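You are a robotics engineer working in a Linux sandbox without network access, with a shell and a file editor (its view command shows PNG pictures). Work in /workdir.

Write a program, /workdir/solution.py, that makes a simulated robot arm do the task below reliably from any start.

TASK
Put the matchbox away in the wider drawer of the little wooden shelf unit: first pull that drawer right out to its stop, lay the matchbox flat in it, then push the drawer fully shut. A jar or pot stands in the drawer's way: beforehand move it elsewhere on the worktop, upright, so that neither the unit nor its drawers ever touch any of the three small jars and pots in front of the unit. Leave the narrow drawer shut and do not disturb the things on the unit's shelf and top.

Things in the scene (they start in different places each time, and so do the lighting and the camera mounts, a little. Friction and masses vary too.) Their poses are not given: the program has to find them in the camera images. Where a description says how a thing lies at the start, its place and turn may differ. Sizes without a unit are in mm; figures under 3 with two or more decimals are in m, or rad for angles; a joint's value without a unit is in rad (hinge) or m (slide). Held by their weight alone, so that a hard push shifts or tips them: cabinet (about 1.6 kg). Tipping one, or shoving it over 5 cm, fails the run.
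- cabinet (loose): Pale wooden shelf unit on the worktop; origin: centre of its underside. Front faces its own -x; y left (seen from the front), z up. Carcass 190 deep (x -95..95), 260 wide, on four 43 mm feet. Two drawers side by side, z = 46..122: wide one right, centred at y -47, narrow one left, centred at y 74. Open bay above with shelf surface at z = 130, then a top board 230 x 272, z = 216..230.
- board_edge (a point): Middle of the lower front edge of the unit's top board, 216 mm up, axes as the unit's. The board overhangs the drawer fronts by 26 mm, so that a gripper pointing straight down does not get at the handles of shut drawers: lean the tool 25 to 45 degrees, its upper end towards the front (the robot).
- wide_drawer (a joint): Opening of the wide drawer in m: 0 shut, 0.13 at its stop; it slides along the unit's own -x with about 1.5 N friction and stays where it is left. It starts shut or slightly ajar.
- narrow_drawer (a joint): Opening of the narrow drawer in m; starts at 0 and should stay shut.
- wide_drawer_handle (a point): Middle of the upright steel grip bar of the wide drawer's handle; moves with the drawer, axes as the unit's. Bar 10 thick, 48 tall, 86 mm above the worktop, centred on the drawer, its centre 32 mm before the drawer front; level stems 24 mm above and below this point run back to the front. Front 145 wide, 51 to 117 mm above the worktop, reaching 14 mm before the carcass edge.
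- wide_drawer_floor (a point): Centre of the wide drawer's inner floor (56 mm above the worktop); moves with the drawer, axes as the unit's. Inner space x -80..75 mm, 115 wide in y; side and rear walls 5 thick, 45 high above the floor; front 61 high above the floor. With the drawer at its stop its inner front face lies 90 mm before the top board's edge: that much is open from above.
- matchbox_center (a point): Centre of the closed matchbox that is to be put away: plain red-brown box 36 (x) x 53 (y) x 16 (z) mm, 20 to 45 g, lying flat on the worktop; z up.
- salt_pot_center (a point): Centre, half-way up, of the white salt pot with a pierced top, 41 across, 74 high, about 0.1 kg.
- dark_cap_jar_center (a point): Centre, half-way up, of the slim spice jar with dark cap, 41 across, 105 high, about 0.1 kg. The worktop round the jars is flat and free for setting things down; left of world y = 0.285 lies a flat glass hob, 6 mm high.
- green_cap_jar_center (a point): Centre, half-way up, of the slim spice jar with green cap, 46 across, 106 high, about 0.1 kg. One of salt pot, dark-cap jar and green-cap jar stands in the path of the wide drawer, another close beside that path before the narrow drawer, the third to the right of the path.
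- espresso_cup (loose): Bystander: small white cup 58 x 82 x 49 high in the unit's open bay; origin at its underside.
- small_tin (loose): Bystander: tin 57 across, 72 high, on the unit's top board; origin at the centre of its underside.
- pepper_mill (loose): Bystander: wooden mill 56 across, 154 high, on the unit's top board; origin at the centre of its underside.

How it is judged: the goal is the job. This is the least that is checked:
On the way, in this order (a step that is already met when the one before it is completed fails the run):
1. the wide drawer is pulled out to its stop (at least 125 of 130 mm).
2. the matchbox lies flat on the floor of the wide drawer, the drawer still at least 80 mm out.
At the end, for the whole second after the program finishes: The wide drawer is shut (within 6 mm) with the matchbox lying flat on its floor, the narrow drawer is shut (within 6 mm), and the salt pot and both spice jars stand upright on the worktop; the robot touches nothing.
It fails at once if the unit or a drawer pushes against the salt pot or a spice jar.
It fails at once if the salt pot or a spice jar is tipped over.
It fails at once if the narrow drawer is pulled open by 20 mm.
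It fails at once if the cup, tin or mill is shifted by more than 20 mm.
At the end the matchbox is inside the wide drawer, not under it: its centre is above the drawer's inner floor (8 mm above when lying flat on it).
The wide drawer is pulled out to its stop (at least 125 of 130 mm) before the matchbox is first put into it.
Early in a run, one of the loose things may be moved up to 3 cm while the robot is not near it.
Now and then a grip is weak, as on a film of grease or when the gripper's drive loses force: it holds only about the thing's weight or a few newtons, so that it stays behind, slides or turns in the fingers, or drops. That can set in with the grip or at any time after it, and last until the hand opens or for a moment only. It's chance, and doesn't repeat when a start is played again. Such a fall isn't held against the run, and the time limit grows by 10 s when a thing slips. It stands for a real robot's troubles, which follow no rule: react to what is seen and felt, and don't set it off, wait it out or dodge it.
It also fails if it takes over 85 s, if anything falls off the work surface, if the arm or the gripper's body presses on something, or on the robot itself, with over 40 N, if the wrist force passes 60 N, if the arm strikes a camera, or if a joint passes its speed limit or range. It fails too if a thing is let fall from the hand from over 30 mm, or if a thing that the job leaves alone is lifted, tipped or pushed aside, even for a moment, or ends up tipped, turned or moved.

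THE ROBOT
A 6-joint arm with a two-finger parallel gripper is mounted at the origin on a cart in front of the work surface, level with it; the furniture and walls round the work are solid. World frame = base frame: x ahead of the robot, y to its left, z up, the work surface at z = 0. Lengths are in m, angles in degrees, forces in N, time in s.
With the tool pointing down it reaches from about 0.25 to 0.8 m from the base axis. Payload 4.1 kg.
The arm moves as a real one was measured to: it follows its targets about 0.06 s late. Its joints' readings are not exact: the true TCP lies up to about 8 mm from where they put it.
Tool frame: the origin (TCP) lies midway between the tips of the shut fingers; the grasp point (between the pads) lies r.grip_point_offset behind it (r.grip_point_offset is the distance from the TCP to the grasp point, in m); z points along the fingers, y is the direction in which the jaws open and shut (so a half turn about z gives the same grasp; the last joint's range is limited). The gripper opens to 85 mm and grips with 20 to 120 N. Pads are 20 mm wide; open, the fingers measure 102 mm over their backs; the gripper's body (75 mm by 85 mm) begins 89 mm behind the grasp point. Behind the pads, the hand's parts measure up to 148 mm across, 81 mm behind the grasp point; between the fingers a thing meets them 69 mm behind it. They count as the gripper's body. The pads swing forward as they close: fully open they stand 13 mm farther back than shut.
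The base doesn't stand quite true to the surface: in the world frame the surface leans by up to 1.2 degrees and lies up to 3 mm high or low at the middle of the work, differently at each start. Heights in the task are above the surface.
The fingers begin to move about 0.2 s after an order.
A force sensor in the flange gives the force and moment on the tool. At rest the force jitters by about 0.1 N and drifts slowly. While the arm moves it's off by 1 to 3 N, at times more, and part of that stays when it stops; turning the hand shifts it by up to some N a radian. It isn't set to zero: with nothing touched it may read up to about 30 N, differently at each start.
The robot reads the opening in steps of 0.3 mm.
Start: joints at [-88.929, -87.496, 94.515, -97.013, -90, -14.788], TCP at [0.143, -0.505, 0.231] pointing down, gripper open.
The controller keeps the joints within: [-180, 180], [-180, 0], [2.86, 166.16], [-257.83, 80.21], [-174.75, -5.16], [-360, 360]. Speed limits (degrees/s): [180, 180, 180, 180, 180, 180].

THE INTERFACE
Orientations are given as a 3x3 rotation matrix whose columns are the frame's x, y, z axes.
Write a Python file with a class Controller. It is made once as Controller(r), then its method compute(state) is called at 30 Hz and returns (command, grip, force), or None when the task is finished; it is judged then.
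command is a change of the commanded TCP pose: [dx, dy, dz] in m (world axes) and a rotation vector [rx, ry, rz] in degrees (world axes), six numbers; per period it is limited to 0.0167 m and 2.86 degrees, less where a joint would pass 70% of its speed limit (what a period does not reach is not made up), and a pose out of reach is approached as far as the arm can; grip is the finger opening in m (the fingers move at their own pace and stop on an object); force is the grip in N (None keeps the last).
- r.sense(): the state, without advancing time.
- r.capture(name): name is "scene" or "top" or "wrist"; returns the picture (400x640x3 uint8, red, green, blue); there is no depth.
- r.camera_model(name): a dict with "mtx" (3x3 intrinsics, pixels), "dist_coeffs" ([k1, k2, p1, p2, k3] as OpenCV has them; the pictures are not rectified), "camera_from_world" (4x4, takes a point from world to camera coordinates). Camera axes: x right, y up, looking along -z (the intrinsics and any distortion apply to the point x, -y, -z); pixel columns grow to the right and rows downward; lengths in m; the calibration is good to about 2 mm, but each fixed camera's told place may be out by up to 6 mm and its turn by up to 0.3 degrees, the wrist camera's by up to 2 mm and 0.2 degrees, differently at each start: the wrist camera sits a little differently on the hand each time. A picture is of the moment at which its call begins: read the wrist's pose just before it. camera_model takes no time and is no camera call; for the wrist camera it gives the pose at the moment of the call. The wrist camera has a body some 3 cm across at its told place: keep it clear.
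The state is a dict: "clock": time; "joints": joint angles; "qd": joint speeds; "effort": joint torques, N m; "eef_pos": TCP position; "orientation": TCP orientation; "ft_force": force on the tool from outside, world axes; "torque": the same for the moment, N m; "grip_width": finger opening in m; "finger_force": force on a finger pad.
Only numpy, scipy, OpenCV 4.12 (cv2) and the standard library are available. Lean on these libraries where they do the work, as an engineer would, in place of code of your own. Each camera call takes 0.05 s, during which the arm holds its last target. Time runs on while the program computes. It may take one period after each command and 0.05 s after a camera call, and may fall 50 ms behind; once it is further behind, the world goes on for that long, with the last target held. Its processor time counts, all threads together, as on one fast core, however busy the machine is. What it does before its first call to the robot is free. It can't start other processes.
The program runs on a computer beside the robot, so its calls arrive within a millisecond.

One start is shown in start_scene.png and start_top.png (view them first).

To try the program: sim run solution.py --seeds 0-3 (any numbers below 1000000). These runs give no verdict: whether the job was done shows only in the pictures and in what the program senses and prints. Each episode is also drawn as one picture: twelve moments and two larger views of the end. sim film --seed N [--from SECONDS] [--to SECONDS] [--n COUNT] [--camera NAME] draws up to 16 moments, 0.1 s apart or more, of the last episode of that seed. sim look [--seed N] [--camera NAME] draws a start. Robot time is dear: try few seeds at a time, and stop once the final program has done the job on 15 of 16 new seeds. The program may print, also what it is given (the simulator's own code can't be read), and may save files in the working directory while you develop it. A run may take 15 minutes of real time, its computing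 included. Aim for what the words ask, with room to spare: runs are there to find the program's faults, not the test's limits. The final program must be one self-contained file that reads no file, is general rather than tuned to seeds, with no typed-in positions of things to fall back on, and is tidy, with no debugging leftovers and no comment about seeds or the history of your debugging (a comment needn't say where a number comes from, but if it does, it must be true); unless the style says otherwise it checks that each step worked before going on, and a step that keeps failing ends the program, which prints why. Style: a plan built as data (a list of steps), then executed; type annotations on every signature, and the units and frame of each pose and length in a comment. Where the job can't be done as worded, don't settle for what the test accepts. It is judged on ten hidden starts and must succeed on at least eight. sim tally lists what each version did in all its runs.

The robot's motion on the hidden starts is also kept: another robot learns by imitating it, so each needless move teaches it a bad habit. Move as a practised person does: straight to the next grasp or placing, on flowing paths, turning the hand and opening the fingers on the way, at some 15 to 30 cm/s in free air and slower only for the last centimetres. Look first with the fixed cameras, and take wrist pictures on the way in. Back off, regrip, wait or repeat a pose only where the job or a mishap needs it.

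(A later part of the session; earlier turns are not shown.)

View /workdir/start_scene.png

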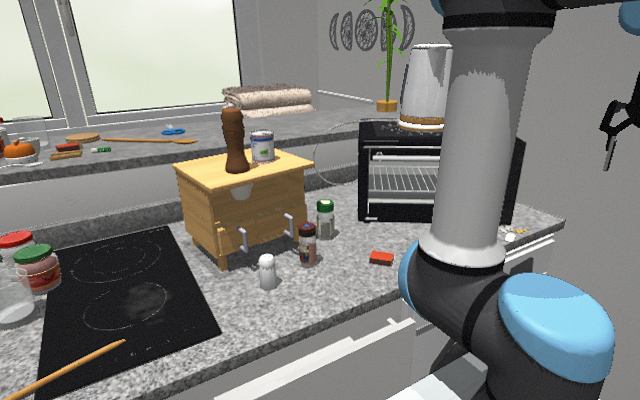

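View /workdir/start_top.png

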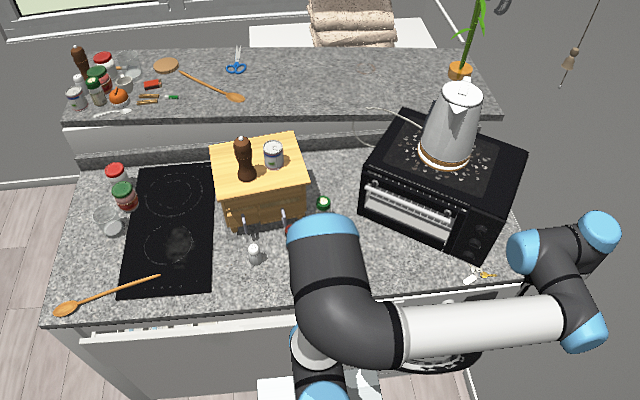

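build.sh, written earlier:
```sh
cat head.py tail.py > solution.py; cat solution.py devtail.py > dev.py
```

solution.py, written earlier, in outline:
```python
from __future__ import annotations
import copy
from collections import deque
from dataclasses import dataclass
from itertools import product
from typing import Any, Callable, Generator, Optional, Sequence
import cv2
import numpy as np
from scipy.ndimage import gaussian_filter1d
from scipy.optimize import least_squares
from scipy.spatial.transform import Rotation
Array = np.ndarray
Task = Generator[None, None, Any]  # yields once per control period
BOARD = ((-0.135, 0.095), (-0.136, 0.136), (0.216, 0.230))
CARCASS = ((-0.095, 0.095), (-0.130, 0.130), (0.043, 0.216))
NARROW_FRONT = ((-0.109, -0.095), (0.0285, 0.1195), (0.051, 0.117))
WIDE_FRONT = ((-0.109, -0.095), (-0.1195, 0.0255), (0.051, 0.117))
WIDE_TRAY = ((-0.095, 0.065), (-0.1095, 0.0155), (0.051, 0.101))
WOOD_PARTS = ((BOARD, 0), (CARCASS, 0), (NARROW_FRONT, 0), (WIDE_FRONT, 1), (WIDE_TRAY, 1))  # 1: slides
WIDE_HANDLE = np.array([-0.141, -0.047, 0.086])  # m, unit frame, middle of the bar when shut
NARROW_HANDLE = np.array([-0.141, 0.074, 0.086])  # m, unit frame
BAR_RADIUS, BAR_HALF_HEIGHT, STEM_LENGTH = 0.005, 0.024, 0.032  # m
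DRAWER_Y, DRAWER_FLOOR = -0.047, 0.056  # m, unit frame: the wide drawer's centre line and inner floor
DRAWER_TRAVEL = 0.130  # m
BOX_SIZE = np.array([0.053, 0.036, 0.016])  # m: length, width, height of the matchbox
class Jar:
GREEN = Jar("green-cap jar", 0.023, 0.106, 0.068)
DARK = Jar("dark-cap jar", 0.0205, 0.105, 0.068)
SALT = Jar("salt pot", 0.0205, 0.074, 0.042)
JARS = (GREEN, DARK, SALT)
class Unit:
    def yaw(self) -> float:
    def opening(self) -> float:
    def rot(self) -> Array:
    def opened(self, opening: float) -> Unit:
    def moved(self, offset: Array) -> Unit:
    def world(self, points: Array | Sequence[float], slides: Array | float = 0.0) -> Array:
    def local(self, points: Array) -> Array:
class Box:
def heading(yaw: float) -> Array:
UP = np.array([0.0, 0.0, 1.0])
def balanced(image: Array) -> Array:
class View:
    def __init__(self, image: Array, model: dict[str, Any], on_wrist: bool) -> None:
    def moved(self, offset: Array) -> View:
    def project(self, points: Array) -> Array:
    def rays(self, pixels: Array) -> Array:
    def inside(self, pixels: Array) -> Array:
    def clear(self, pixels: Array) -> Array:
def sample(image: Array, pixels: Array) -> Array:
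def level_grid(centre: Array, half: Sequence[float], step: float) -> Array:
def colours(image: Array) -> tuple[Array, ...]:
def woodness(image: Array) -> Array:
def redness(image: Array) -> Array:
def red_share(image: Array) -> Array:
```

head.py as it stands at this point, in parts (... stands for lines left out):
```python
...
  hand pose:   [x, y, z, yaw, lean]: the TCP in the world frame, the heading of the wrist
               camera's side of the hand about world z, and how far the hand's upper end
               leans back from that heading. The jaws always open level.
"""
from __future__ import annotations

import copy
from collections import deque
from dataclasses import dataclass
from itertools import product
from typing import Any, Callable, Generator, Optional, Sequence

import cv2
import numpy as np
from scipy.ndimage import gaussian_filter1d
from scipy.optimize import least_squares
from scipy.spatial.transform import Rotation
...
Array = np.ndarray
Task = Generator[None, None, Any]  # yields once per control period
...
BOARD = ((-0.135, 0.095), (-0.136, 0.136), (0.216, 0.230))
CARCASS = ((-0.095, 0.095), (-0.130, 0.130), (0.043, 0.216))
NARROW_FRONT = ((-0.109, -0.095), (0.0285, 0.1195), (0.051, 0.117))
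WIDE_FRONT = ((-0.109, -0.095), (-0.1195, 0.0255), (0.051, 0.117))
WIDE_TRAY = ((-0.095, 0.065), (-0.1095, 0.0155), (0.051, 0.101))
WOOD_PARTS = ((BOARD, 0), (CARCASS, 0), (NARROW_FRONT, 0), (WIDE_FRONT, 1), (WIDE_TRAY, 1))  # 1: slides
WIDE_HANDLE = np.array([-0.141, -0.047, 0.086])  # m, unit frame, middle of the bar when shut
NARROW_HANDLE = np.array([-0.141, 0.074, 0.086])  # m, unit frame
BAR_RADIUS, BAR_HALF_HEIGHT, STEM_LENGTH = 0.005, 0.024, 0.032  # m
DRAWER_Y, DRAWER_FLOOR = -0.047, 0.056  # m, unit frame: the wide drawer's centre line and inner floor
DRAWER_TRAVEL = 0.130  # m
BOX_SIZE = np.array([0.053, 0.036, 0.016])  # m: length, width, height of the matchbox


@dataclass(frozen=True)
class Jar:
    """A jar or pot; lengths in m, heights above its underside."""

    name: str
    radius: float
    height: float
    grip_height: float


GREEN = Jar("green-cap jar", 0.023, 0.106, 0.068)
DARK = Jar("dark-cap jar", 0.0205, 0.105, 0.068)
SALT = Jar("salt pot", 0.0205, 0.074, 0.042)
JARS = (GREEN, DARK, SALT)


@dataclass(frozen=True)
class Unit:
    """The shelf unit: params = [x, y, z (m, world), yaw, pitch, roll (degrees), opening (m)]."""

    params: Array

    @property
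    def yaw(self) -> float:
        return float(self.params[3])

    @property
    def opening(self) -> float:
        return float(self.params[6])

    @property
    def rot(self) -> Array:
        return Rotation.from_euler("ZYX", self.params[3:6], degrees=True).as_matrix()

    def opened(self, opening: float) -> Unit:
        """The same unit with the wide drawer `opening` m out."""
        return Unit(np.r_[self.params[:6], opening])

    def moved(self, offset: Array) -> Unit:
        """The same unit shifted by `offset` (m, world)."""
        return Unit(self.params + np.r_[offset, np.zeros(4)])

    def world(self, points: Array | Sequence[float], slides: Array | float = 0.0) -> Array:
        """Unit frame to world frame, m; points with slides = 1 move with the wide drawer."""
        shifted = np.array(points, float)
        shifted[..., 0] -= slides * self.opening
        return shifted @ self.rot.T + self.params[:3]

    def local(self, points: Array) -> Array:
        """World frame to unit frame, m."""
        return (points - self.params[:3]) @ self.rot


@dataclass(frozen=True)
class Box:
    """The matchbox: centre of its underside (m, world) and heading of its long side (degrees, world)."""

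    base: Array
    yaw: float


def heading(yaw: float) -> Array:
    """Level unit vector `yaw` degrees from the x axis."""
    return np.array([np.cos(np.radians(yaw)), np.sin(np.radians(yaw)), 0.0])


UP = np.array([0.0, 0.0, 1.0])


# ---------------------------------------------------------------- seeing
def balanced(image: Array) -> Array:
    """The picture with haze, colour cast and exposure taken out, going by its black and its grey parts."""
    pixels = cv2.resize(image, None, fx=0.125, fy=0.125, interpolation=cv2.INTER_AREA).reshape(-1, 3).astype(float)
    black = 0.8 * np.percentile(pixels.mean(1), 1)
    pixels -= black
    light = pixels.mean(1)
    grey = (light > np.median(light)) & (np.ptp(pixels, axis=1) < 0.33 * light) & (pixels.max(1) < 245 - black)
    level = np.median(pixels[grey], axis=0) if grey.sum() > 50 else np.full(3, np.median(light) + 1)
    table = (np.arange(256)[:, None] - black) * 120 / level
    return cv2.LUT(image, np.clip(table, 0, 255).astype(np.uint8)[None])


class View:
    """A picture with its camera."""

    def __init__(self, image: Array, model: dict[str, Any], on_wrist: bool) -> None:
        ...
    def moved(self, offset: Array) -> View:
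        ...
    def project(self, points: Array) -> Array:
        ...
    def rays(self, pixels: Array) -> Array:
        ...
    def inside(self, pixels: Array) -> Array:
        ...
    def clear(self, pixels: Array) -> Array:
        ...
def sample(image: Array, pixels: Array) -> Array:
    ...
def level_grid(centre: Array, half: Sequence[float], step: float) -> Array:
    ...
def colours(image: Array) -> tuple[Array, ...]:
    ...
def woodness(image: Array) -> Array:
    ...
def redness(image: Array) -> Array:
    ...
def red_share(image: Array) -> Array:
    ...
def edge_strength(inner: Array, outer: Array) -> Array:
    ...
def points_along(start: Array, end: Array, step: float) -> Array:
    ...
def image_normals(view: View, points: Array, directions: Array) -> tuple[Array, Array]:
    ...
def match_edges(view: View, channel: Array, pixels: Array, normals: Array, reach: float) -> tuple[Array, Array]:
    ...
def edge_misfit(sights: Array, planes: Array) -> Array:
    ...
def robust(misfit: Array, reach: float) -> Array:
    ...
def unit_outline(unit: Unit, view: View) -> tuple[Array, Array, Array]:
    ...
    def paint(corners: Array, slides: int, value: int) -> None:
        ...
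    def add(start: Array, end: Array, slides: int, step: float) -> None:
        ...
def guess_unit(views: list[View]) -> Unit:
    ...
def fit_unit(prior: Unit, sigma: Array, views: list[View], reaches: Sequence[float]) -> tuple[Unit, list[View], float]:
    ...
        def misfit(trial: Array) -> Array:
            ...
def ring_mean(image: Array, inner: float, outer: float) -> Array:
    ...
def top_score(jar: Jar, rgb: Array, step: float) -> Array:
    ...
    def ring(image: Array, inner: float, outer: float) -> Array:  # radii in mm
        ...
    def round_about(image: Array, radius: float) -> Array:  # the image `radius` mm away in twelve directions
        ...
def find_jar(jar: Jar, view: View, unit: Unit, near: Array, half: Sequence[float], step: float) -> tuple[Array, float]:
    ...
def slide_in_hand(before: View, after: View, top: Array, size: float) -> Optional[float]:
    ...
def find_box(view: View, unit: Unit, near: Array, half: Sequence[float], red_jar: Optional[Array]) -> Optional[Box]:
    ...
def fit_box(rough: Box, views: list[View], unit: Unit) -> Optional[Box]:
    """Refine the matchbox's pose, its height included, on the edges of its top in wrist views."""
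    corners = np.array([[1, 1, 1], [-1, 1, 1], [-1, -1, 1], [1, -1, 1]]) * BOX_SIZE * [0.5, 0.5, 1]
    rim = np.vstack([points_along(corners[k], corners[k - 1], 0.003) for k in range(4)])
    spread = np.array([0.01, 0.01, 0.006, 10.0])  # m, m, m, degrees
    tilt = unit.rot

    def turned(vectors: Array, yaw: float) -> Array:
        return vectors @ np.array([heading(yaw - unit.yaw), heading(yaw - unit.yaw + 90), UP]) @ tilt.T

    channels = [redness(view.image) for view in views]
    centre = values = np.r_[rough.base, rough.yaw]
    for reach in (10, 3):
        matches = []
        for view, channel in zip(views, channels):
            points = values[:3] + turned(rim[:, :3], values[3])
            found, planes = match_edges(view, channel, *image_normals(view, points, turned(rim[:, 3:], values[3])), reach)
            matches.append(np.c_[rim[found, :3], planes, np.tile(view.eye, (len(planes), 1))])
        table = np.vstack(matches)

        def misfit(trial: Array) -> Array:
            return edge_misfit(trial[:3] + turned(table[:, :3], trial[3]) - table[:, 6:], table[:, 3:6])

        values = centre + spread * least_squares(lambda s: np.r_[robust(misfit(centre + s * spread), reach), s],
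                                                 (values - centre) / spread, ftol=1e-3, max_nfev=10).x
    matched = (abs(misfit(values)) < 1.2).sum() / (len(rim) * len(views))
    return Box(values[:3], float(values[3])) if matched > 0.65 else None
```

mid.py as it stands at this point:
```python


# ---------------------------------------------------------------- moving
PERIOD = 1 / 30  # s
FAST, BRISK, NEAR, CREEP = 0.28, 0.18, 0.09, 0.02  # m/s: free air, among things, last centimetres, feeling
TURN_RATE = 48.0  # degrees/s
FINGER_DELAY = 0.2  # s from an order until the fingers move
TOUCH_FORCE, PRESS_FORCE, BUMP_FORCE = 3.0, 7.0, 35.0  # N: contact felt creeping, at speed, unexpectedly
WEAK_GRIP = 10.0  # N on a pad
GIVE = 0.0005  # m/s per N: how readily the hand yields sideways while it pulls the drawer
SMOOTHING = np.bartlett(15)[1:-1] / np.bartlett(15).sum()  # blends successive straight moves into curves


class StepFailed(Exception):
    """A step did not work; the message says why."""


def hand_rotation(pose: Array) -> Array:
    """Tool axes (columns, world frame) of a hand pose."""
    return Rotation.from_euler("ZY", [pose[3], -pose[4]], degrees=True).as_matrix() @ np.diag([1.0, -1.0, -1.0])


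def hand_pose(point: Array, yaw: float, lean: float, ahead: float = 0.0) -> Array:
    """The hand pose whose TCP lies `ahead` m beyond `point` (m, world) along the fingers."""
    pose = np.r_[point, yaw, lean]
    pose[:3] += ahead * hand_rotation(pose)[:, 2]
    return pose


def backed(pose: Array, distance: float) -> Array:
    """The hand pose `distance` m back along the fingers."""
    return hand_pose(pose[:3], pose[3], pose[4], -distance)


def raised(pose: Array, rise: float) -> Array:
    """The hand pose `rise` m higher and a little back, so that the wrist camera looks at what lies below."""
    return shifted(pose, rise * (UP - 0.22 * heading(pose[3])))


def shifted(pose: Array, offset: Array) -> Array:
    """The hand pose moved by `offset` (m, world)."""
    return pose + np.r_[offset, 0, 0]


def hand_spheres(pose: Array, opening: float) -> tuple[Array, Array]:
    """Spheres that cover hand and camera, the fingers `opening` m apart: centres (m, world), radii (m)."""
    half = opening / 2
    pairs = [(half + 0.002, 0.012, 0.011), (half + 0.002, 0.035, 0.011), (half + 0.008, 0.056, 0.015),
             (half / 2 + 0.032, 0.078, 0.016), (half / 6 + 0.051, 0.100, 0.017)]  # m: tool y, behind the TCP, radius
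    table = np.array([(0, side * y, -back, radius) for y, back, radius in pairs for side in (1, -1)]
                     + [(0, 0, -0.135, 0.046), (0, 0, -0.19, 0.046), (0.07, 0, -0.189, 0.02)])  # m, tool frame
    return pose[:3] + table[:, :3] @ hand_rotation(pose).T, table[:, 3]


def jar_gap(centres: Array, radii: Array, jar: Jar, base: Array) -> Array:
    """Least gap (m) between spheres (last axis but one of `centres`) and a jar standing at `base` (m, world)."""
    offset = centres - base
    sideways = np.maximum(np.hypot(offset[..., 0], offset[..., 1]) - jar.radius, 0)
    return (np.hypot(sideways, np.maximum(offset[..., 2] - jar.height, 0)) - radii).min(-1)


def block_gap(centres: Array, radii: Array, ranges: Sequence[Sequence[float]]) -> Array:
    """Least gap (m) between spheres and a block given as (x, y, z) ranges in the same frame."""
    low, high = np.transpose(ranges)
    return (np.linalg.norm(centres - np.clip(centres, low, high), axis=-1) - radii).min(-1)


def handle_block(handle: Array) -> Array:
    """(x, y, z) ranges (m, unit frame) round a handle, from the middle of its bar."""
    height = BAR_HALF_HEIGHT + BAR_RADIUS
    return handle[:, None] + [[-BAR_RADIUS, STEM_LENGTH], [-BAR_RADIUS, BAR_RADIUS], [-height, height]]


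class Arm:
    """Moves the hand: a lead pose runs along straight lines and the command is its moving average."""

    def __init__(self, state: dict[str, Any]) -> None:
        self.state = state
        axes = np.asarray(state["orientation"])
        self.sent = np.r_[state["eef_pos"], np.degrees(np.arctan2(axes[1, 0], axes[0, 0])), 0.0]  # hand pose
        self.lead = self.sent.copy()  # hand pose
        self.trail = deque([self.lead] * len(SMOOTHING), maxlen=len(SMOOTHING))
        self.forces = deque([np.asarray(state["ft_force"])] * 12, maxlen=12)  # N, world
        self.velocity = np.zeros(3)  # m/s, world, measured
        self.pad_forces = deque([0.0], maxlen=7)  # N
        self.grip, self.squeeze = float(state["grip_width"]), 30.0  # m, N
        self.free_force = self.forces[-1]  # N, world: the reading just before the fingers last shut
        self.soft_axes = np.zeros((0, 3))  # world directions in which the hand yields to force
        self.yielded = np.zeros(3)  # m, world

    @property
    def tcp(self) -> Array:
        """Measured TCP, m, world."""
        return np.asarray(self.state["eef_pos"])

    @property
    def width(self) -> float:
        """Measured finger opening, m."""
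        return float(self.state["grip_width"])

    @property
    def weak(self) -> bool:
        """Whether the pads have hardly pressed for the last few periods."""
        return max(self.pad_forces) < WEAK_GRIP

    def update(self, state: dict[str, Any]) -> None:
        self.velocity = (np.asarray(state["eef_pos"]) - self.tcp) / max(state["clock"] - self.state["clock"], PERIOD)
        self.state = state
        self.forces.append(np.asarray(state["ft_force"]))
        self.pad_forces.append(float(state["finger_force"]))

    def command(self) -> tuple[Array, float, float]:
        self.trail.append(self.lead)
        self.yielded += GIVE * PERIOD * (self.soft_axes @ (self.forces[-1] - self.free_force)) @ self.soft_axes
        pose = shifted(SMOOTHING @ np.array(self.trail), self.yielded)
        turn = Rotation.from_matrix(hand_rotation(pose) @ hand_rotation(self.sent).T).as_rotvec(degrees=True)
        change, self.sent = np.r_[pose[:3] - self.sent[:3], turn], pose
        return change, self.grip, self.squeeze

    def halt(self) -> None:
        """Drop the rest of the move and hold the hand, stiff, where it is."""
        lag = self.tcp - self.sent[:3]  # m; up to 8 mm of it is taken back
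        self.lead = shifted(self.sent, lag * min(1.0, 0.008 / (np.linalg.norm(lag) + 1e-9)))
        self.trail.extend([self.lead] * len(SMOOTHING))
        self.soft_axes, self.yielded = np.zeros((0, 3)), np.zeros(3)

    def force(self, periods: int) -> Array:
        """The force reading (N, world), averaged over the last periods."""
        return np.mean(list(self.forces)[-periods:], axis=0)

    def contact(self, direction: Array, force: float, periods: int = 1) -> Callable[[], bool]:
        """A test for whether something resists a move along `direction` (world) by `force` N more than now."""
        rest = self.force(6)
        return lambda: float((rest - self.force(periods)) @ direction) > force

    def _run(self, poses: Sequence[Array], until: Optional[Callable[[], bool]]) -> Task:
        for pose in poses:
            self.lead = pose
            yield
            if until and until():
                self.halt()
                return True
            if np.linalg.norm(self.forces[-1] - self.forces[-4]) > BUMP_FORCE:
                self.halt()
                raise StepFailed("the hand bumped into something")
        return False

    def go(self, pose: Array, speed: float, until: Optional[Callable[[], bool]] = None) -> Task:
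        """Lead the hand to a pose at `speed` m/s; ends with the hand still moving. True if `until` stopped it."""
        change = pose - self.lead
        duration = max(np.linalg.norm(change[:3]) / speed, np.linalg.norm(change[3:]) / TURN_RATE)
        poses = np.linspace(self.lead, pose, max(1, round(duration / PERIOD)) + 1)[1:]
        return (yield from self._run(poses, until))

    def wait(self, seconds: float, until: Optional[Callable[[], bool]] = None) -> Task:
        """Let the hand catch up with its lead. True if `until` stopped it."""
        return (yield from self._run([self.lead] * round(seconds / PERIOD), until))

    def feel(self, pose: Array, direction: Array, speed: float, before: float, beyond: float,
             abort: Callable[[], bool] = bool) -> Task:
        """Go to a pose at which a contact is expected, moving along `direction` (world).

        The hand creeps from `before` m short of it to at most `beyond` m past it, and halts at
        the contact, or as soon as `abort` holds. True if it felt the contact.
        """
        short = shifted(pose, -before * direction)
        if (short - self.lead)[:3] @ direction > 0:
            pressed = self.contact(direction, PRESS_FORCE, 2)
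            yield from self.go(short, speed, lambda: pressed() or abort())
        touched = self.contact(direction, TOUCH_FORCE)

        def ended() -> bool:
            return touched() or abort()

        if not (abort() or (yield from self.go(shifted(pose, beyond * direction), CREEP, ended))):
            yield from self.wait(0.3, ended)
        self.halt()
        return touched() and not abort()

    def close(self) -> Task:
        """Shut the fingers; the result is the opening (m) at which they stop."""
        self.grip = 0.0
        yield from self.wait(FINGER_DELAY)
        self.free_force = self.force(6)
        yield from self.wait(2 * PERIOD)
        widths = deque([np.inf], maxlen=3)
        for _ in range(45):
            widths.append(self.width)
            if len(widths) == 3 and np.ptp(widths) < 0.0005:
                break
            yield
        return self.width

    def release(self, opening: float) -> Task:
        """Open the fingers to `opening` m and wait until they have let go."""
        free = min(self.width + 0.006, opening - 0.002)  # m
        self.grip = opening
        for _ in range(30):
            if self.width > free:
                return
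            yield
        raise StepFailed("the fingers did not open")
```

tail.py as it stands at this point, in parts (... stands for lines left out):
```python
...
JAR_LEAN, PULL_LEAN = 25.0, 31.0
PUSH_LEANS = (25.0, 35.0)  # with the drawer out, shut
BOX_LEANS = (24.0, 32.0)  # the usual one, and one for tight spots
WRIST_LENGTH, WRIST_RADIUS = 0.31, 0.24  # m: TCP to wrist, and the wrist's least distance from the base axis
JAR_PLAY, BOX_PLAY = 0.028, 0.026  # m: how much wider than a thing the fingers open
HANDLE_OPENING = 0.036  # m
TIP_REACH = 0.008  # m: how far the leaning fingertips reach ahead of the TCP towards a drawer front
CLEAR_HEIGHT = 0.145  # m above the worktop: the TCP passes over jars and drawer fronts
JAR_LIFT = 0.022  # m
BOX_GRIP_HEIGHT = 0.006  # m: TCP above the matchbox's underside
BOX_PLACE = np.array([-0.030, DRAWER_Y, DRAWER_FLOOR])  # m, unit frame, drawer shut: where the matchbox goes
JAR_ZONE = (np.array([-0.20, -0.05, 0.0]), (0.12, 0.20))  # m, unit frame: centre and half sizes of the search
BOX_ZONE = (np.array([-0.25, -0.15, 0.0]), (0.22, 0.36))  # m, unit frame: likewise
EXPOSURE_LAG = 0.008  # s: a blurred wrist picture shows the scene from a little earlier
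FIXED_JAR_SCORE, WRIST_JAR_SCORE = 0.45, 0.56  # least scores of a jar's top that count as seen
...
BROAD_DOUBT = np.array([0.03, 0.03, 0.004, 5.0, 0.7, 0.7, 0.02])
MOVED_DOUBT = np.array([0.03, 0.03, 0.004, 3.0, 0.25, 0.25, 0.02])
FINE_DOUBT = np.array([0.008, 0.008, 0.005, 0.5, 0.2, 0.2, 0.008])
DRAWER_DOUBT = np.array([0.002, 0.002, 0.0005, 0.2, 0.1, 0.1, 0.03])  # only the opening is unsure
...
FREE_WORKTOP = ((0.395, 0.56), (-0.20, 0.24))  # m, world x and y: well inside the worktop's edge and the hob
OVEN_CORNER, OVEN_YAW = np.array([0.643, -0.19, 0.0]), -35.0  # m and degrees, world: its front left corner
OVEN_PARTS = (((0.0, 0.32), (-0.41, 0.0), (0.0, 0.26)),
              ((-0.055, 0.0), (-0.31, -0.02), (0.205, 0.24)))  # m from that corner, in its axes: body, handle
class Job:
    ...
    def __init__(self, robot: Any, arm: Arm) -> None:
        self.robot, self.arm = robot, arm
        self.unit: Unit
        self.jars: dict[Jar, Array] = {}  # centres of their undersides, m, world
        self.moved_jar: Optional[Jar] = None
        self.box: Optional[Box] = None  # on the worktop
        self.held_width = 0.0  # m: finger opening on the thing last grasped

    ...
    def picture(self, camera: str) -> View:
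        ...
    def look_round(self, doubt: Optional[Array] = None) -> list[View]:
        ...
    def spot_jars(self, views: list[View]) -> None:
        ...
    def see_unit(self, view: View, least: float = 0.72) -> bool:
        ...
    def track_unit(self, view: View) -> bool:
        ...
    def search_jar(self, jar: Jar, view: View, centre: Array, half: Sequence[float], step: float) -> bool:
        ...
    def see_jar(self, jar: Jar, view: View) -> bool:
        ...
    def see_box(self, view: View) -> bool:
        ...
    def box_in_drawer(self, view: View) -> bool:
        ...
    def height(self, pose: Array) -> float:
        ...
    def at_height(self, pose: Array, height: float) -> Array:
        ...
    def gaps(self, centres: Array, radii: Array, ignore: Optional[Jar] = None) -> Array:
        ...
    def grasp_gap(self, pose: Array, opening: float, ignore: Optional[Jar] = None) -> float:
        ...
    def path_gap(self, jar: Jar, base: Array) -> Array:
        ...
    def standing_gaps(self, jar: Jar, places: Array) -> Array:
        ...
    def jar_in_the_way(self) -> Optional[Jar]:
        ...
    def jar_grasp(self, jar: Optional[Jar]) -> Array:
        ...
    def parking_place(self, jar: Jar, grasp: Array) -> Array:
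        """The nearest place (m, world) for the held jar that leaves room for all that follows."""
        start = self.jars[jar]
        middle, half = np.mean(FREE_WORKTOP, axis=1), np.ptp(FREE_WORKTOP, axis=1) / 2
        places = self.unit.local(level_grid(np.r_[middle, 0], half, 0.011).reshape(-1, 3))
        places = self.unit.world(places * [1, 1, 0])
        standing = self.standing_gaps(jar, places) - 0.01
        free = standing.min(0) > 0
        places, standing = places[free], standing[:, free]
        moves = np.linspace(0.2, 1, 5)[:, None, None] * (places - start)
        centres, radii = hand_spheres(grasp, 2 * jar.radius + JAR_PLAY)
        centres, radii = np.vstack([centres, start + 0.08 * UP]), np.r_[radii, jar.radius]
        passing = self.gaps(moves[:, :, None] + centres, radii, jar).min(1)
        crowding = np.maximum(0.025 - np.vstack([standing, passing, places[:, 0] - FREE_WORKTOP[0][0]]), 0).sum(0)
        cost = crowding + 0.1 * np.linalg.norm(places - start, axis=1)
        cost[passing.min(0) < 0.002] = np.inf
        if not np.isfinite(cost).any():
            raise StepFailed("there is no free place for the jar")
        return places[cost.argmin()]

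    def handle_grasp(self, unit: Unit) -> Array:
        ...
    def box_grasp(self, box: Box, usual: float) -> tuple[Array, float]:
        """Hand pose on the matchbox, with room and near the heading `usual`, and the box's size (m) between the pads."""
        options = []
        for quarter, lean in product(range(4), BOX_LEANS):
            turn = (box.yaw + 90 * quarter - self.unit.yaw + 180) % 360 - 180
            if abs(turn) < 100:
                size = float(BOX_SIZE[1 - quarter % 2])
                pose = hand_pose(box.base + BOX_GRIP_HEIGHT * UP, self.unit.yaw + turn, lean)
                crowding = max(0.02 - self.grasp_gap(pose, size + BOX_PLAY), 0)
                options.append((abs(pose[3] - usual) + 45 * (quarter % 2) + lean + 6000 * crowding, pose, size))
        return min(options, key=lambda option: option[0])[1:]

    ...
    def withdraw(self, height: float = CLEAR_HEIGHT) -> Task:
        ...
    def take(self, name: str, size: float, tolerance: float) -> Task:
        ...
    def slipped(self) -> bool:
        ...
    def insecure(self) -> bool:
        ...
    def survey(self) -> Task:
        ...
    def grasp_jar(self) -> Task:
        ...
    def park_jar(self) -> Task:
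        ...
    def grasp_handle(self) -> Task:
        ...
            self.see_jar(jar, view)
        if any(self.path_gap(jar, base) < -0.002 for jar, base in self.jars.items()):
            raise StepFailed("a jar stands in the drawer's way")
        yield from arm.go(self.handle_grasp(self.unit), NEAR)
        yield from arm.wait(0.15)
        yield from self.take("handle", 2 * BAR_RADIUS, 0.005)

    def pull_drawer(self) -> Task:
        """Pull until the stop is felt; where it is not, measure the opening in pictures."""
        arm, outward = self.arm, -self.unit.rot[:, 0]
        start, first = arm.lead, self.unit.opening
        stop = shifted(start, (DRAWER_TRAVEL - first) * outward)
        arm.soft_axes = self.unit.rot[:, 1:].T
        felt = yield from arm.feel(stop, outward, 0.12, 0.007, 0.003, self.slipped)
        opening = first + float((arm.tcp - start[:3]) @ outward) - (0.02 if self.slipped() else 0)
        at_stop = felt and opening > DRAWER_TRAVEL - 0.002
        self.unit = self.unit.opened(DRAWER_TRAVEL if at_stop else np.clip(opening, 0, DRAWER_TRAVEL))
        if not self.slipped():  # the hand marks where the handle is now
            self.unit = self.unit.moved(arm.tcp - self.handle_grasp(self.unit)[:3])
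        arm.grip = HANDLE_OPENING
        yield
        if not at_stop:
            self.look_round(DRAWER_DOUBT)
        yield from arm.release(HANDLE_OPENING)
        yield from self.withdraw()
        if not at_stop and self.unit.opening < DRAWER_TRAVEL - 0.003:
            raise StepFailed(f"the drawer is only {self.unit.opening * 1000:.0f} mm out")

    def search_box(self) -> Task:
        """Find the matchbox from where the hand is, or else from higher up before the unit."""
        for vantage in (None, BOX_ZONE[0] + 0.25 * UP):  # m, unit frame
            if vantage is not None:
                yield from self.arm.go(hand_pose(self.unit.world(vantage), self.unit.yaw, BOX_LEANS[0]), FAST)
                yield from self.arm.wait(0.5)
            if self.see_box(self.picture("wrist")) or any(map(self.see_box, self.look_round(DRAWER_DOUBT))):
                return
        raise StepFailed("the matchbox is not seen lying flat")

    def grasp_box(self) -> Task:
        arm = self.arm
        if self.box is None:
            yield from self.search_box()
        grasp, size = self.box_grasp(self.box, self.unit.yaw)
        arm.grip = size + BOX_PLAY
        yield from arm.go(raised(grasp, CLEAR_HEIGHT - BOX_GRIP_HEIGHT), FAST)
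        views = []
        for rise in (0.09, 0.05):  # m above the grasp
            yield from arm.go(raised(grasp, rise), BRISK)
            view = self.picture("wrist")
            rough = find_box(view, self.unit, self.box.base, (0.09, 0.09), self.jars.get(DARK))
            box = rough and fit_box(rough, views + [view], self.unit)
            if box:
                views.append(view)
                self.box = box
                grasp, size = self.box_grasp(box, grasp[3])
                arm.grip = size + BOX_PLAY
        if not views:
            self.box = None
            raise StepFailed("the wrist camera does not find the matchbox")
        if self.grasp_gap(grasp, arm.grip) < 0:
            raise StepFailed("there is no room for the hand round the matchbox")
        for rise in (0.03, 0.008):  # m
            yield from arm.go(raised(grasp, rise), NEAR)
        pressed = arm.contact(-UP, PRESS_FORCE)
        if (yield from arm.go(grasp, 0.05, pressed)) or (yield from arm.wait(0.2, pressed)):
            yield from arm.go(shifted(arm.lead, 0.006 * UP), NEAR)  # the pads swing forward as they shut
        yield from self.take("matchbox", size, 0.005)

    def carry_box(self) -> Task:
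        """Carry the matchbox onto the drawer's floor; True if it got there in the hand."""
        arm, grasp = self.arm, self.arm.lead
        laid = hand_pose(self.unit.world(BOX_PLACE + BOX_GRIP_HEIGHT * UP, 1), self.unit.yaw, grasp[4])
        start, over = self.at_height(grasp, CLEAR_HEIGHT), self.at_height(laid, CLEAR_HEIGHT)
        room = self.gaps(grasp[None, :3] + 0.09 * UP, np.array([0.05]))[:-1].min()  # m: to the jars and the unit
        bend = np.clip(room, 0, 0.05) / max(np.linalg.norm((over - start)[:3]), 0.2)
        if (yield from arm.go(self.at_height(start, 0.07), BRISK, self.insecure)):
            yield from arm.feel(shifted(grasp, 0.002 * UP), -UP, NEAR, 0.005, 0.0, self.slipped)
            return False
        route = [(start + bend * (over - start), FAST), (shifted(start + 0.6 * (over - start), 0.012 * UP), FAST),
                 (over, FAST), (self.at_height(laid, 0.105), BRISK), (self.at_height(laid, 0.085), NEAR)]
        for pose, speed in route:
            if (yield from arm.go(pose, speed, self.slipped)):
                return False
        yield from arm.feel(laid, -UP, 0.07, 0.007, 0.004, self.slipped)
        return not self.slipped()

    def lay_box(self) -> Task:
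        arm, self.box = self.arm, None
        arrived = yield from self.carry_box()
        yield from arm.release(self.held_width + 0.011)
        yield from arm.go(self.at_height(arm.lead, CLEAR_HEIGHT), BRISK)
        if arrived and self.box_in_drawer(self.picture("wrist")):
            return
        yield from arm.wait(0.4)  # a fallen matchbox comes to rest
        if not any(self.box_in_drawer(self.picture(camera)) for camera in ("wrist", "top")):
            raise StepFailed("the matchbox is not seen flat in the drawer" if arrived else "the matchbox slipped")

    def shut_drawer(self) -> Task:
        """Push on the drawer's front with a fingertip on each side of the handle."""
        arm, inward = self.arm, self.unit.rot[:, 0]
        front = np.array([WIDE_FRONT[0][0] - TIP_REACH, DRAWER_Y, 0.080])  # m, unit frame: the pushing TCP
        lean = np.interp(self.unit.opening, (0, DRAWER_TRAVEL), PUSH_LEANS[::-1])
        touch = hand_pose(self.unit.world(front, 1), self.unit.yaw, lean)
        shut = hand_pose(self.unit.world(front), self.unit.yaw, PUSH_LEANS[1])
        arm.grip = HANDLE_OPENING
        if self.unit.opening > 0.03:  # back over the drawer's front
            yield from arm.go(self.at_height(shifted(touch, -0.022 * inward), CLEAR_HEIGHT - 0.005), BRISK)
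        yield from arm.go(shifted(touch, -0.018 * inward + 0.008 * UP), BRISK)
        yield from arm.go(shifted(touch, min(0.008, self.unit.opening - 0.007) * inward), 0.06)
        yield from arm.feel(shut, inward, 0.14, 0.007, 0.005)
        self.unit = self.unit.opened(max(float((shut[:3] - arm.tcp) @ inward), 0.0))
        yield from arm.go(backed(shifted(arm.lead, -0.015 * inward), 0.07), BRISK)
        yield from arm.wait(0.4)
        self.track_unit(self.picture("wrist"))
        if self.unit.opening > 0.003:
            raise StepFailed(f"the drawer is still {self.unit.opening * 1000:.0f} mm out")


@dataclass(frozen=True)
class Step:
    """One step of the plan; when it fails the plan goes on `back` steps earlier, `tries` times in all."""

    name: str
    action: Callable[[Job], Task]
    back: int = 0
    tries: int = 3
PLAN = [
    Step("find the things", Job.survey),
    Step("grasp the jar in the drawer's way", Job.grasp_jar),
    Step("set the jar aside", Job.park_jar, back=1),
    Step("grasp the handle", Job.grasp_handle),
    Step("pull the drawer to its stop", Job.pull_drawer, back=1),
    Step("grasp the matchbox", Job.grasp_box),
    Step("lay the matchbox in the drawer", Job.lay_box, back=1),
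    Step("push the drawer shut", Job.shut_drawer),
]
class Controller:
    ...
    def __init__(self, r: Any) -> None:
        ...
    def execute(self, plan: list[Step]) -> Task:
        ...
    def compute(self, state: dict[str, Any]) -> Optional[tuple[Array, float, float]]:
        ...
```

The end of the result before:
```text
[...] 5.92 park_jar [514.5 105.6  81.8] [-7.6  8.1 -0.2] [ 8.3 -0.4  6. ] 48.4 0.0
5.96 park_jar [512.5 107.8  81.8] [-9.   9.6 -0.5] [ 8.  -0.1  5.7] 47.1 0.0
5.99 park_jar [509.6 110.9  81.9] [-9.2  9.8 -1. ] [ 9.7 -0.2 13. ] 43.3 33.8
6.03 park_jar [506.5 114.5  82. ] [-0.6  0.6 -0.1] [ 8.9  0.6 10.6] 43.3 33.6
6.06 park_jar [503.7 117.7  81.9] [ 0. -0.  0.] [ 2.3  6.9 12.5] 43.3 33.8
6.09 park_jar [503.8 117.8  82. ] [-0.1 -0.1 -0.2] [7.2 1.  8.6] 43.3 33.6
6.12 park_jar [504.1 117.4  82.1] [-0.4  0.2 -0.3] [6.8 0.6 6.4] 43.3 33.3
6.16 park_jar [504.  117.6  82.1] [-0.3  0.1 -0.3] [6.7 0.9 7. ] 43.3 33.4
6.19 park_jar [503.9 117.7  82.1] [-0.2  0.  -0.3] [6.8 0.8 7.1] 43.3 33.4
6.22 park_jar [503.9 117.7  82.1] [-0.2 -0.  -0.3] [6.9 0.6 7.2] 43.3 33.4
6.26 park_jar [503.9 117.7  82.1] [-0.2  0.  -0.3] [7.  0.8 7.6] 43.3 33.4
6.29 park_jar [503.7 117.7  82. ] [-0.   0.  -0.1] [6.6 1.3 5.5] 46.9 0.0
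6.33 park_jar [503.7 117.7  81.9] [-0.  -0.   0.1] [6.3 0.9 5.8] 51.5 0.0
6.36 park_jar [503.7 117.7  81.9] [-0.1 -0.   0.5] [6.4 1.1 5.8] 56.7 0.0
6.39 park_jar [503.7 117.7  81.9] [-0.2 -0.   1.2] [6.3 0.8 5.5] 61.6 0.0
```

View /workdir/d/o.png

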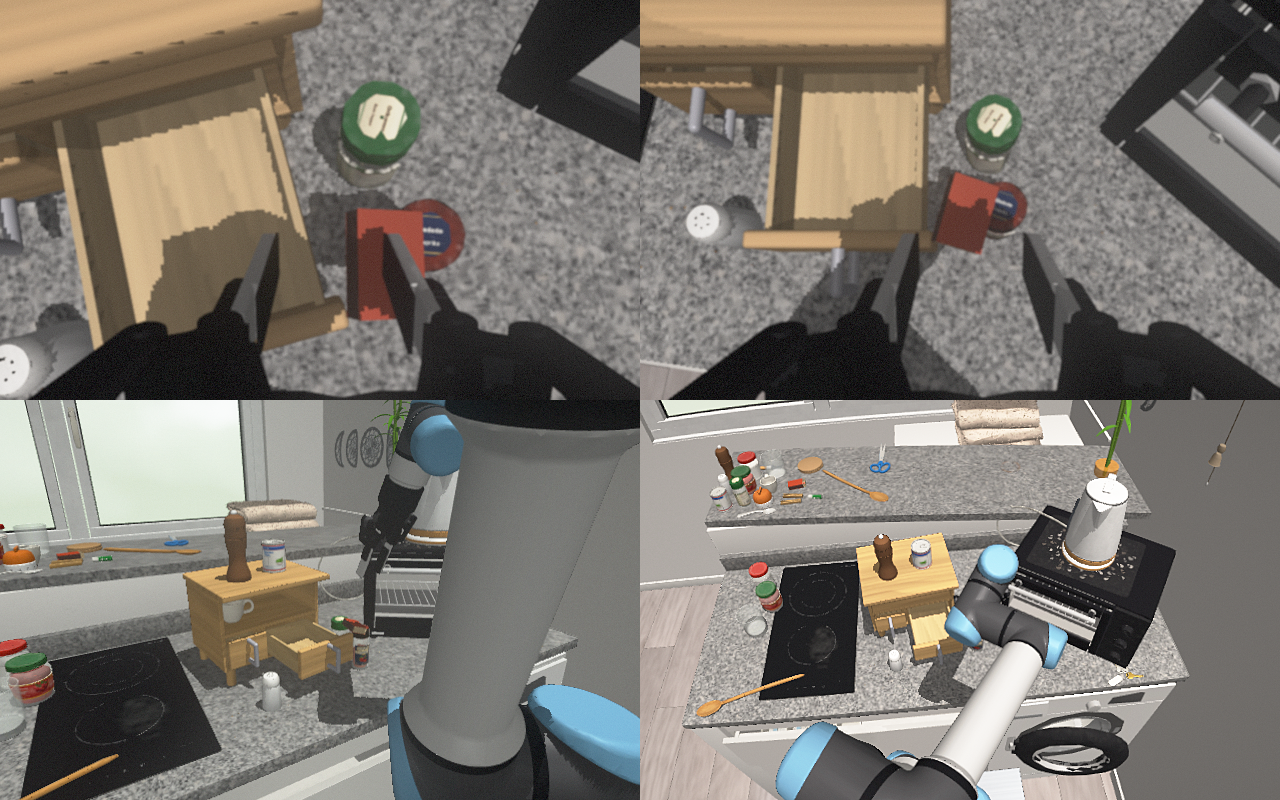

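```bash
cd /workdir; cp d/r253745.pkl d/inj16.pk; python3 - <<'E'
def rep(s,a,b):
    assert s.count(a)==1,(s.count(a),a); return s.replace(a,b)
h=open('head.py').read()
h=rep(h,"* BOX_SIZE * [0.5, 0.5, 1]\n","* BOX_SIZE * [0.5 * BOX_GLOW, 0.5 * BOX_GLOW, 1]\n")
h=rep(h,"of the matchbox\n","of the matchbox\nBOX_GLOW = 1.01  # its red top looks this much too large (calibrated by touching the worktop)\n")
open('head.py','w').write(h)

m=open('mid.py').read()
m=rep(m,'''def hand_rotation''','''class OutOfReach(StepFailed):
    """The fallen matchbox cannot be seen or got at as things stand."""


def hand_rotation''')
a=m.index("    def feel(");b=m.index("    def close(")
m=m[:a]+'''    def feel(self, pose: Array, direction: Array, speed: float, before: float, beyond: float,
             abort: Callable[[], bool] = lambda: False, rubs: bool = False) -> Task:
        """Go to a pose at which a contact is expected, moving along `direction` (world).

        The hand creeps from `before` m short of it to at most `beyond` m past it, and halts at the
        contact, or as soon as `abort` holds. Where the move `rubs` (a sliding drawer), a light touch
        counts only in the last 3 mm. True if the contact was felt.
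        """
        short, pressed = shifted(pose, -before * direction), self.contact(direction, PRESS_FORCE, 2)
        if (short - self.lead)[:3] @ direction > 0:
            yield from self.go(short, speed, lambda: pressed() or abort())
        touched = self.contact(direction, TOUCH_FORCE)

        def felt() -> bool:
            early = rubs and (pose[:3] - self.tcp) @ direction > 0.003
            return pressed() or (touched() and not early)

        def ended() -> bool:
            return felt() or abort()

        if not (ended() or (yield from self.go(shifted(pose, beyond * direction), CREEP, ended))):
            yield from self.wait(0.3, ended)
        self.halt()
        return felt() and not abort()

'''+m[b:]
open('mid.py','w').write(m)

t=open('tail.py').read()
t=rep(t,'''        self.held_width = 0.0''','''        self.box_home: Optional[Box] = None  # where it was first grasped
        self.held_width = 0.0''')
t=rep(t,'''        cost = crowding + 0.1 * np.linalg.norm(places - start, axis=1)
''','''        cost = crowding + 0.1 * np.linalg.norm(places - start, axis=1)
        if self.box:  # rather not under the matchbox's way to the drawer
            way = np.linspace(self.box.base, self.unit.opened(DRAWER_TRAVEL).world(BOX_PLACE * [1, 1, 0], 1), 12)
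            cost += 0.3 * np.maximum(0.09 - np.linalg.norm(places - way[:, None], axis=-1).min(0), 0)
''')
t=rep(t,'''        for quarter, lean in product(range(4), BOX_LEANS):
            turn = (box.yaw + 90 * quarter - self.unit.yaw + 180) % 360 - 180
''','''        for quarter, skew, lean in product(range(4), (0, 18, -18), BOX_LEANS):  # a skewed box turns in the pads
            turn = (box.yaw + 90 * quarter + skew - self.unit.yaw + 180) % 360 - 180
''')
t=rep(t,"options.append((abs(pose[3] - usual) + 45 * (quarter % 2) + lean + 6000 * crowding, pose, size))","cost = abs(pose[3] - usual) + 45 * (quarter % 2) + 4 * abs(skew) + lean + 6000 * crowding\n                options.append((cost, pose, size))")
a=t.index("    def pull_drawer(");b=t.index("    def shut_drawer(")
t=t[:a]+'''    def pull_drawer(self) -> Task:
        """Pull until the stop is felt; where it is not, measure in pictures how far the handle has come."""
        arm, before, outward = self.arm, self.unit, -self.unit.rot[:, 0]
        stop = shifted(arm.lead, (DRAWER_TRAVEL - before.opening) * outward)
        arm.soft_axes = before.rot[:, 1:].T
        felt = yield from arm.feel(stop, outward, 0.12, 0.007, 0.003, self.slipped, rubs=True)
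        short, lost = float((stop[:3] - arm.tcp) @ outward), self.slipped()  # m
        self.unit = before.opened(DRAWER_TRAVEL - max(short, 0))
        at_stop = felt and short < 0.002
        if at_stop:  # the hand marks where the handle is now
            self.unit = self.unit.moved(arm.tcp - self.handle_grasp(self.unit)[:3])
        yield from arm.release(HANDLE_OPENING)
        yield from self.withdraw()
        if at_stop:
            return
        if lost:
            self.look_round(DRAWER_DOUBT)
            raise StepFailed("the handle slipped")
        self.unit, _, share = fit_unit(self.unit, DRAWER_DOUBT, [self.picture("wrist")], (40, 12, 3))
        if share < 0.55:
            self.look_round(DRAWER_DOUBT)
        opening = (self.unit.world(WIDE_HANDLE, 1) - before.world(WIDE_HANDLE)) @ outward
        if opening < DRAWER_TRAVEL - 0.002:
            raise StepFailed(f"the drawer is only {opening * 1000:.0f} mm out")

    def box_trouble(self, reason: str) -> StepFailed:
        """Forget the matchbox's place; once it has fallen, the open drawer is the likely hindrance."""
        self.box = None
        return (OutOfReach if self.box_home else StepFailed)(reason)

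    def search_box(self) -> Task:
        """Find the matchbox from where the hand is, or else from higher up before the unit."""
        for vantage in (None, BOX_ZONE[0] + 0.25 * UP):  # m, unit frame
            if vantage is not None:
                yield from self.arm.go(hand_pose(self.unit.world(vantage), self.unit.yaw, BOX_LEANS[0]), FAST)
                yield from self.arm.wait(0.5)
            if self.see_box(self.picture("wrist")) or any(map(self.see_box, self.look_round(DRAWER_DOUBT))):
                return
        raise self.box_trouble("the matchbox is not seen lying flat")

    def plan_box_grasp(self, usual: float) -> tuple[Array, float]:
        """Choose the grasp (see box_grasp), make sure that it has room, and open the fingers for it."""
        grasp, size = self.box_grasp(self.box, usual)
        if self.grasp_gap(grasp, size + BOX_PLAY) < 0:
            raise self.box_trouble("there is no room for the hand round the matchbox")
        self.arm.grip = size + BOX_PLAY
        return grasp, size

    def grasp_box(self) -> Task:
        arm, views = self.arm, []
        yield from self.withdraw()
        if self.box is None:
            yield from self.search_box()
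        grasp, size = self.plan_box_grasp(self.unit.yaw)
        yield from arm.go(raised(grasp, CLEAR_HEIGHT - BOX_GRIP_HEIGHT), FAST)
        for rise in (0.09, 0.05):  # m above the grasp
            yield from arm.go(raised(grasp, rise), BRISK)
            view = self.picture("wrist")
            rough = find_box(view, self.unit, self.box.base, (0.09, 0.09), self.jars.get(DARK))
            box = rough and fit_box(rough, views + [view], self.unit)
            if box:
                views.append(view)
                self.box = box
                grasp, size = self.plan_box_grasp(grasp[3])
        if not views:
            raise self.box_trouble("the wrist camera does not find the matchbox")
        for rise in (0.03, 0.008):  # m
            yield from arm.go(raised(grasp, rise), NEAR)
        pressed = arm.contact(-UP, PRESS_FORCE)
        if (yield from arm.go(grasp, 0.05, pressed)) or (yield from arm.wait(0.2, pressed)):
            yield from arm.go(shifted(arm.lead, 0.006 * UP), NEAR)  # the pads swing forward as they shut
        yield from self.take("matchbox", size, 0.005)
        self.box_home, self.box = self.box_home or self.box, None

    def carry_box(self, base: Array, yaw: float) -> Task:
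        """Carry the matchbox until its underside rests at `base` (m, world); True if it got there in the hand."""
        arm, grasp = self.arm, self.arm.lead
        laid = hand_pose(base + BOX_GRIP_HEIGHT * UP, yaw, grasp[4])
        start, over = self.at_height(grasp, CLEAR_HEIGHT), self.at_height(laid, CLEAR_HEIGHT)
        room = self.gaps(grasp[None, :3] + 0.09 * UP, np.array([0.05]))[:-1].min()  # m: to the jars and the unit
        bend = np.clip(room, 0, 0.05) / max(np.linalg.norm((over - start)[:3]), 0.2)
        if (yield from arm.go(self.at_height(start, 0.07), BRISK, self.insecure)):
            yield from arm.feel(shifted(grasp, 0.002 * UP), -UP, NEAR, 0.005, 0.0, self.slipped)
            return False
        route = [(start + bend * (over - start), FAST), (shifted(start + 0.6 * (over - start), 0.012 * UP), FAST),
                 (over, FAST), (shifted(laid, 0.043 * UP), BRISK), (shifted(laid, 0.023 * UP), NEAR)]
        for pose, speed in route:
            if (yield from arm.go(pose, speed, self.slipped)):
                return False
        yield from arm.feel(laid, -UP, 0.07, 0.007, 0.005, self.slipped)
        return not self.slipped()

    def place_box(self, base: Array, yaw: float) -> Task:
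        """As carry_box, then let go and lift the hand straight up."""
        arrived = yield from self.carry_box(base, yaw)
        yield from self.arm.release(self.held_width + 0.011)
        yield from self.arm.go(self.at_height(self.arm.lead, CLEAR_HEIGHT), BRISK)
        return arrived

    def lay_box(self) -> Task:
        arrived = yield from self.place_box(self.unit.world(BOX_PLACE, 1), self.unit.yaw)
        if arrived and self.box_in_drawer(self.picture("wrist")):
            return
        yield from self.arm.wait(0.4)  # a fallen matchbox comes to rest
        if not any(self.box_in_drawer(self.picture(camera)) for camera in ("wrist", "top")):
            raise StepFailed("the matchbox is not seen flat in the drawer" if arrived else "the matchbox slipped")

    def return_box(self) -> Task:
        """Put the matchbox back where it lay, clear of the drawer."""
        if not (yield from self.place_box(self.box_home.base, self.box_grasp(self.box_home, self.unit.yaw)[0][3])):
            raise StepFailed("the matchbox slipped")
        self.see_box(self.picture("wrist"))

'''+t[b:]
t=rep(t,'''        if self.unit.opening > 0.03:  # back over the drawer's front
''','''        if self.height(arm.lead) > WIDE_FRONT[2][1]:  # back over the drawer's front
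''')
t=rep(t,"arm.feel(shut, inward, 0.14, 0.007, 0.005)","arm.feel(shut, inward, 0.14, 0.007, 0.005, rubs=True)")
t=rep(t,'''        if self.unit.opening > 0.003''','''        if self.unit.opening > 0.003''')
a=t.index("@dataclass(frozen=True)\nclass Step")
t=t[:a]+'''@dataclass(frozen=True)
class Step:
    """One step of the plan. Before another try come its `redo` steps, or its `detour` if a thing is out of reach."""

    name: str
    action: Callable[[Job], Task]
    redo: tuple[Step, ...] = ()
    detour: tuple[Step, ...] = ()
    tries: int = 3


GRASP_JAR = Step("grasp the jar in the drawer's way", Job.grasp_jar)
GRASP_HANDLE = Step("grasp the handle", Job.grasp_handle)
PULL_DRAWER = Step("pull the drawer to its stop", Job.pull_drawer, redo=(GRASP_HANDLE,))
SHUT_DRAWER = Step("push the drawer shut", Job.shut_drawer)
RESCUE_BOX = Step("pick up the fallen matchbox", Job.grasp_box)
RETURN_BOX = Step("put the matchbox back", Job.return_box, redo=(RESCUE_BOX,))
GRASP_BOX = Step("grasp the matchbox", Job.grasp_box,
                 detour=(SHUT_DRAWER, RESCUE_BOX, RETURN_BOX, GRASP_HANDLE, PULL_DRAWER))

PLAN = [
    Step("find the things", Job.survey),
    GRASP_JAR,
    Step("set the jar aside", Job.park_jar, redo=(GRASP_JAR,)),
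    GRASP_HANDLE,
    PULL_DRAWER,
    GRASP_BOX,
    Step("lay the matchbox in the drawer", Job.lay_box, redo=(GRASP_BOX,)),
    SHUT_DRAWER,
]


class Controller:
    """Executes PLAN, one control period per call."""

    def __init__(self, r: Any) -> None:
        self.arm = Arm(r.sense())
        self.job = Job(r, self.arm)
        self.task = self.execute(PLAN)

    def execute(self, plan: list[Step]) -> Task:
        todo, failures = deque(plan), Counter()
        while todo:
            step = todo.popleft()
            try:
                yield from step.action(self.job)
            except StepFailed as failure:
                failures[step.name] += 1
                if failures[step.name] == step.tries or self.arm.grip == 0:  # a full hand cannot start afresh
                    print(f"Stopped: could not {step.name}: {failure}.")
                    return
                print(f"Trying again to {step.name}: {failure}.")
                todo.extendleft(reversed([*(step.detour if isinstance(failure, OutOfReach) else step.redo), step]))
                yield from self.job.withdraw()
        print("Done: the matchbox is put away.")

    def compute(self, state: dict[str, Any]) -> Optional[tuple[Array, float, float]]:
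        self.arm.update(state)
        try:
            next(self.task)
        except StopIteration:
            return None
        return self.arm.command()
'''
t=rep(t,"        self.unit: Unit\n","        self.unit = Unit(np.zeros(7))  # until the survey, only a level worktop\n")
open('tail.py','w').write(t)
h=open('head.py').read()
h=rep(h,"from collections import deque","from collections import Counter, deque")
open('head.py','w').write(h)
E
sh build.sh
cat > t11.py <<'E'
import pickle,numpy as np
from solution import *
P=pickle.load(open('d/inj16.pk','rb'))['pics']
for i in (14,15,18):
    v=View(P[i][1],P[i][2],True);u=Unit(P[15][4])
    print([(round(q*1e3),round(((r:=fit_unit(u.opened(q),DRAWER_DOUBT,[v],(40,12,3)))[0].world(WIDE_HANDLE,1)-u.world(WIDE_HANDLE))@-u.rot[:,0]*1e3,1),round(r[2],2)) for q in (.117,.125,.13,.14,.15)])
for k in ('270126','276382','259899','268019','292650'):
    L=pickle.load(open(f'old/r{k}.pkl','rb'));P=L['pics'];e=[x for x in L['ev'] if x[1]=='fit_unit' and x[3][0][6]>.12 and P[x[2]][0]=='wrist'][0]
    u=Unit([x for x in L['ev'] if x[1]=='fit_unit' and x[0]<10][-1][3][0]);v=View(P[e[2]][1],P[e[2]][2],True)
    print(k,[(round(q*1e3),round(((r:=fit_unit(u.opened(q),DRAWER_DOUBT,[v],(40,12,3)))[0].world(WIDE_HANDLE,1)-u.world(WIDE_HANDLE))@-u.rot[:,0]*1e3,1),round(r[2],2)) for q in (.13,.14,.15)])
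E
python3 t11.py
python3 - <<'E'
s=open('/workdir/inject.py').read()
a=s.index('_take=');b=s.index('class Controller')
open('/workdir/inject.py','w').write(s[:a]+s[b:])
E
cat dev.py inject.py > devi.py; rm d/r*.pkl; sim run devi.py --seeds 14,16,17,18 | grep -v drawn
```

```text
[(117, np.float64(117.6), 0.88), (125, np.float64(117.6), 0.88), (130, np.float64(117.6), 0.88), (140, np.float64(117.6), 0.89), (150, np.float64(117.6), 0.89)]
[(117, np.float64(117.5), 0.86), (125, np.float64(117.5), 0.86), (130, np.float64(117.5), 0.86), (140, np.float64(117.5), 0.86), (150, np.float64(117.5), 0.87)]
[(117, np.float64(128.0), 0.87), (125, np.float64(128.0), 0.87), (130, np.float64(128.0), 0.87), (140, np.float64(127.9), 0.87), (150, np.float64(128.0), 0.87)]
270126 [(130, np.float64(134.9), 0.83), (140, np.float64(134.9), 0.83), (150, np.float64(134.9), 0.83)]
276382 [(130, np.float64(134.5), 0.71), (140, np.float64(134.6), 0.7), (150, np.float64(134.6), 0.7)]
259899 [(130, np.float64(132.9), 0.78), (140, np.float64(132.9), 0.8), (150, np.float64(132.9), 0.8)]
268019 [(130, np.float64(133.0), 0.67), (140, np.float64(133.0), 0.67), (150, np.float64(133.0), 0.67)]
292650 [(130, np.float64(131.4), 0.76), (140, np.float64(131.4), 0.76), (150, np.float64(131.4), 0.76)]
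seed 14: ran (52.5 s, 0.22 s of it while the program computed)
  peaks (forces smoothed over 0.04 s; joint_speed as a share of its limit): {'wrist_N': 9.37, 'joint_speed': 0.37}
  printed:
    {'park_jar': 0.6360278043586461, 'pull_drawer': 0.7566340388482277, 'lay_box': 1.0436928683022544}
    Trying again to pull the drawer to its stop: the handle slipped.
    Trying again to lay the matchbox in the drawer: the matchbox slipped.
    Trying again to grasp the matchbox: there is no room for the hand round the matchbox.
    Trying again to lay the matchbox in the drawer: the matchbox slipped.
    Done: the matchbox is put away.
    key 282203
seed 16: ran (34.56 s, 0.11 s of it while the program computed)
  peaks (forces smoothed over 0.04 s; joint_speed as a share of its limit): {'wrist_N': 9.86, 'joint_speed': 0.4}
  printed:
    {'park_jar': 0.9228009816513696, 'pull_drawer': 0.33512312670844935, 'lay_box': 1.4674858710832055}
    Trying again to pull the drawer to its stop: the drawer is only 117 mm out.
    Trying again to lay the matchbox in the drawer: the matchbox slipped.
    Trying again to push the drawer shut: the drawer is still 9 mm out.
    Done: the matchbox is put away.
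    key 253745
seed 17: ran (35.08 s, 0.14 s of it while the program computed)
  peaks (forces smoothed over 0.04 s; joint_speed as a share of its limit): {'wrist_N': 11.28, 'joint_speed': 0.23}
  printed:
    {'park_jar': 0.6404777631457321, 'pull_drawer': 0.562028514017003, 'lay_box': 0.7495753794993265}
    Trying again to set the jar aside: the green-cap jar slipped.
    Trying again to pull the drawer to its stop: the drawer is only 112 mm out.
    Trying again to lay the matchbox in the drawer: the matchbox slipped.
    Done: the matchbox is put away.
    key 280072
seed 18: ran (24.99 s, 0.17 s of it while the program computed)
  peaks (forces smoothed over 0.04 s; joint_speed as a share of its limit): {'wrist_N': 6.32, 'joint_speed': 0.53}
  printed:
    {'park_jar': 0.7725766042081492, 'pull_drawer': 0.7166483917392773, 'lay_box': 1.5089625065943462}
    Trying again to pull the drawer to its stop: the drawer is only 120 mm out.
    Done: the matchbox is put away.
    key 279383
4 run
```

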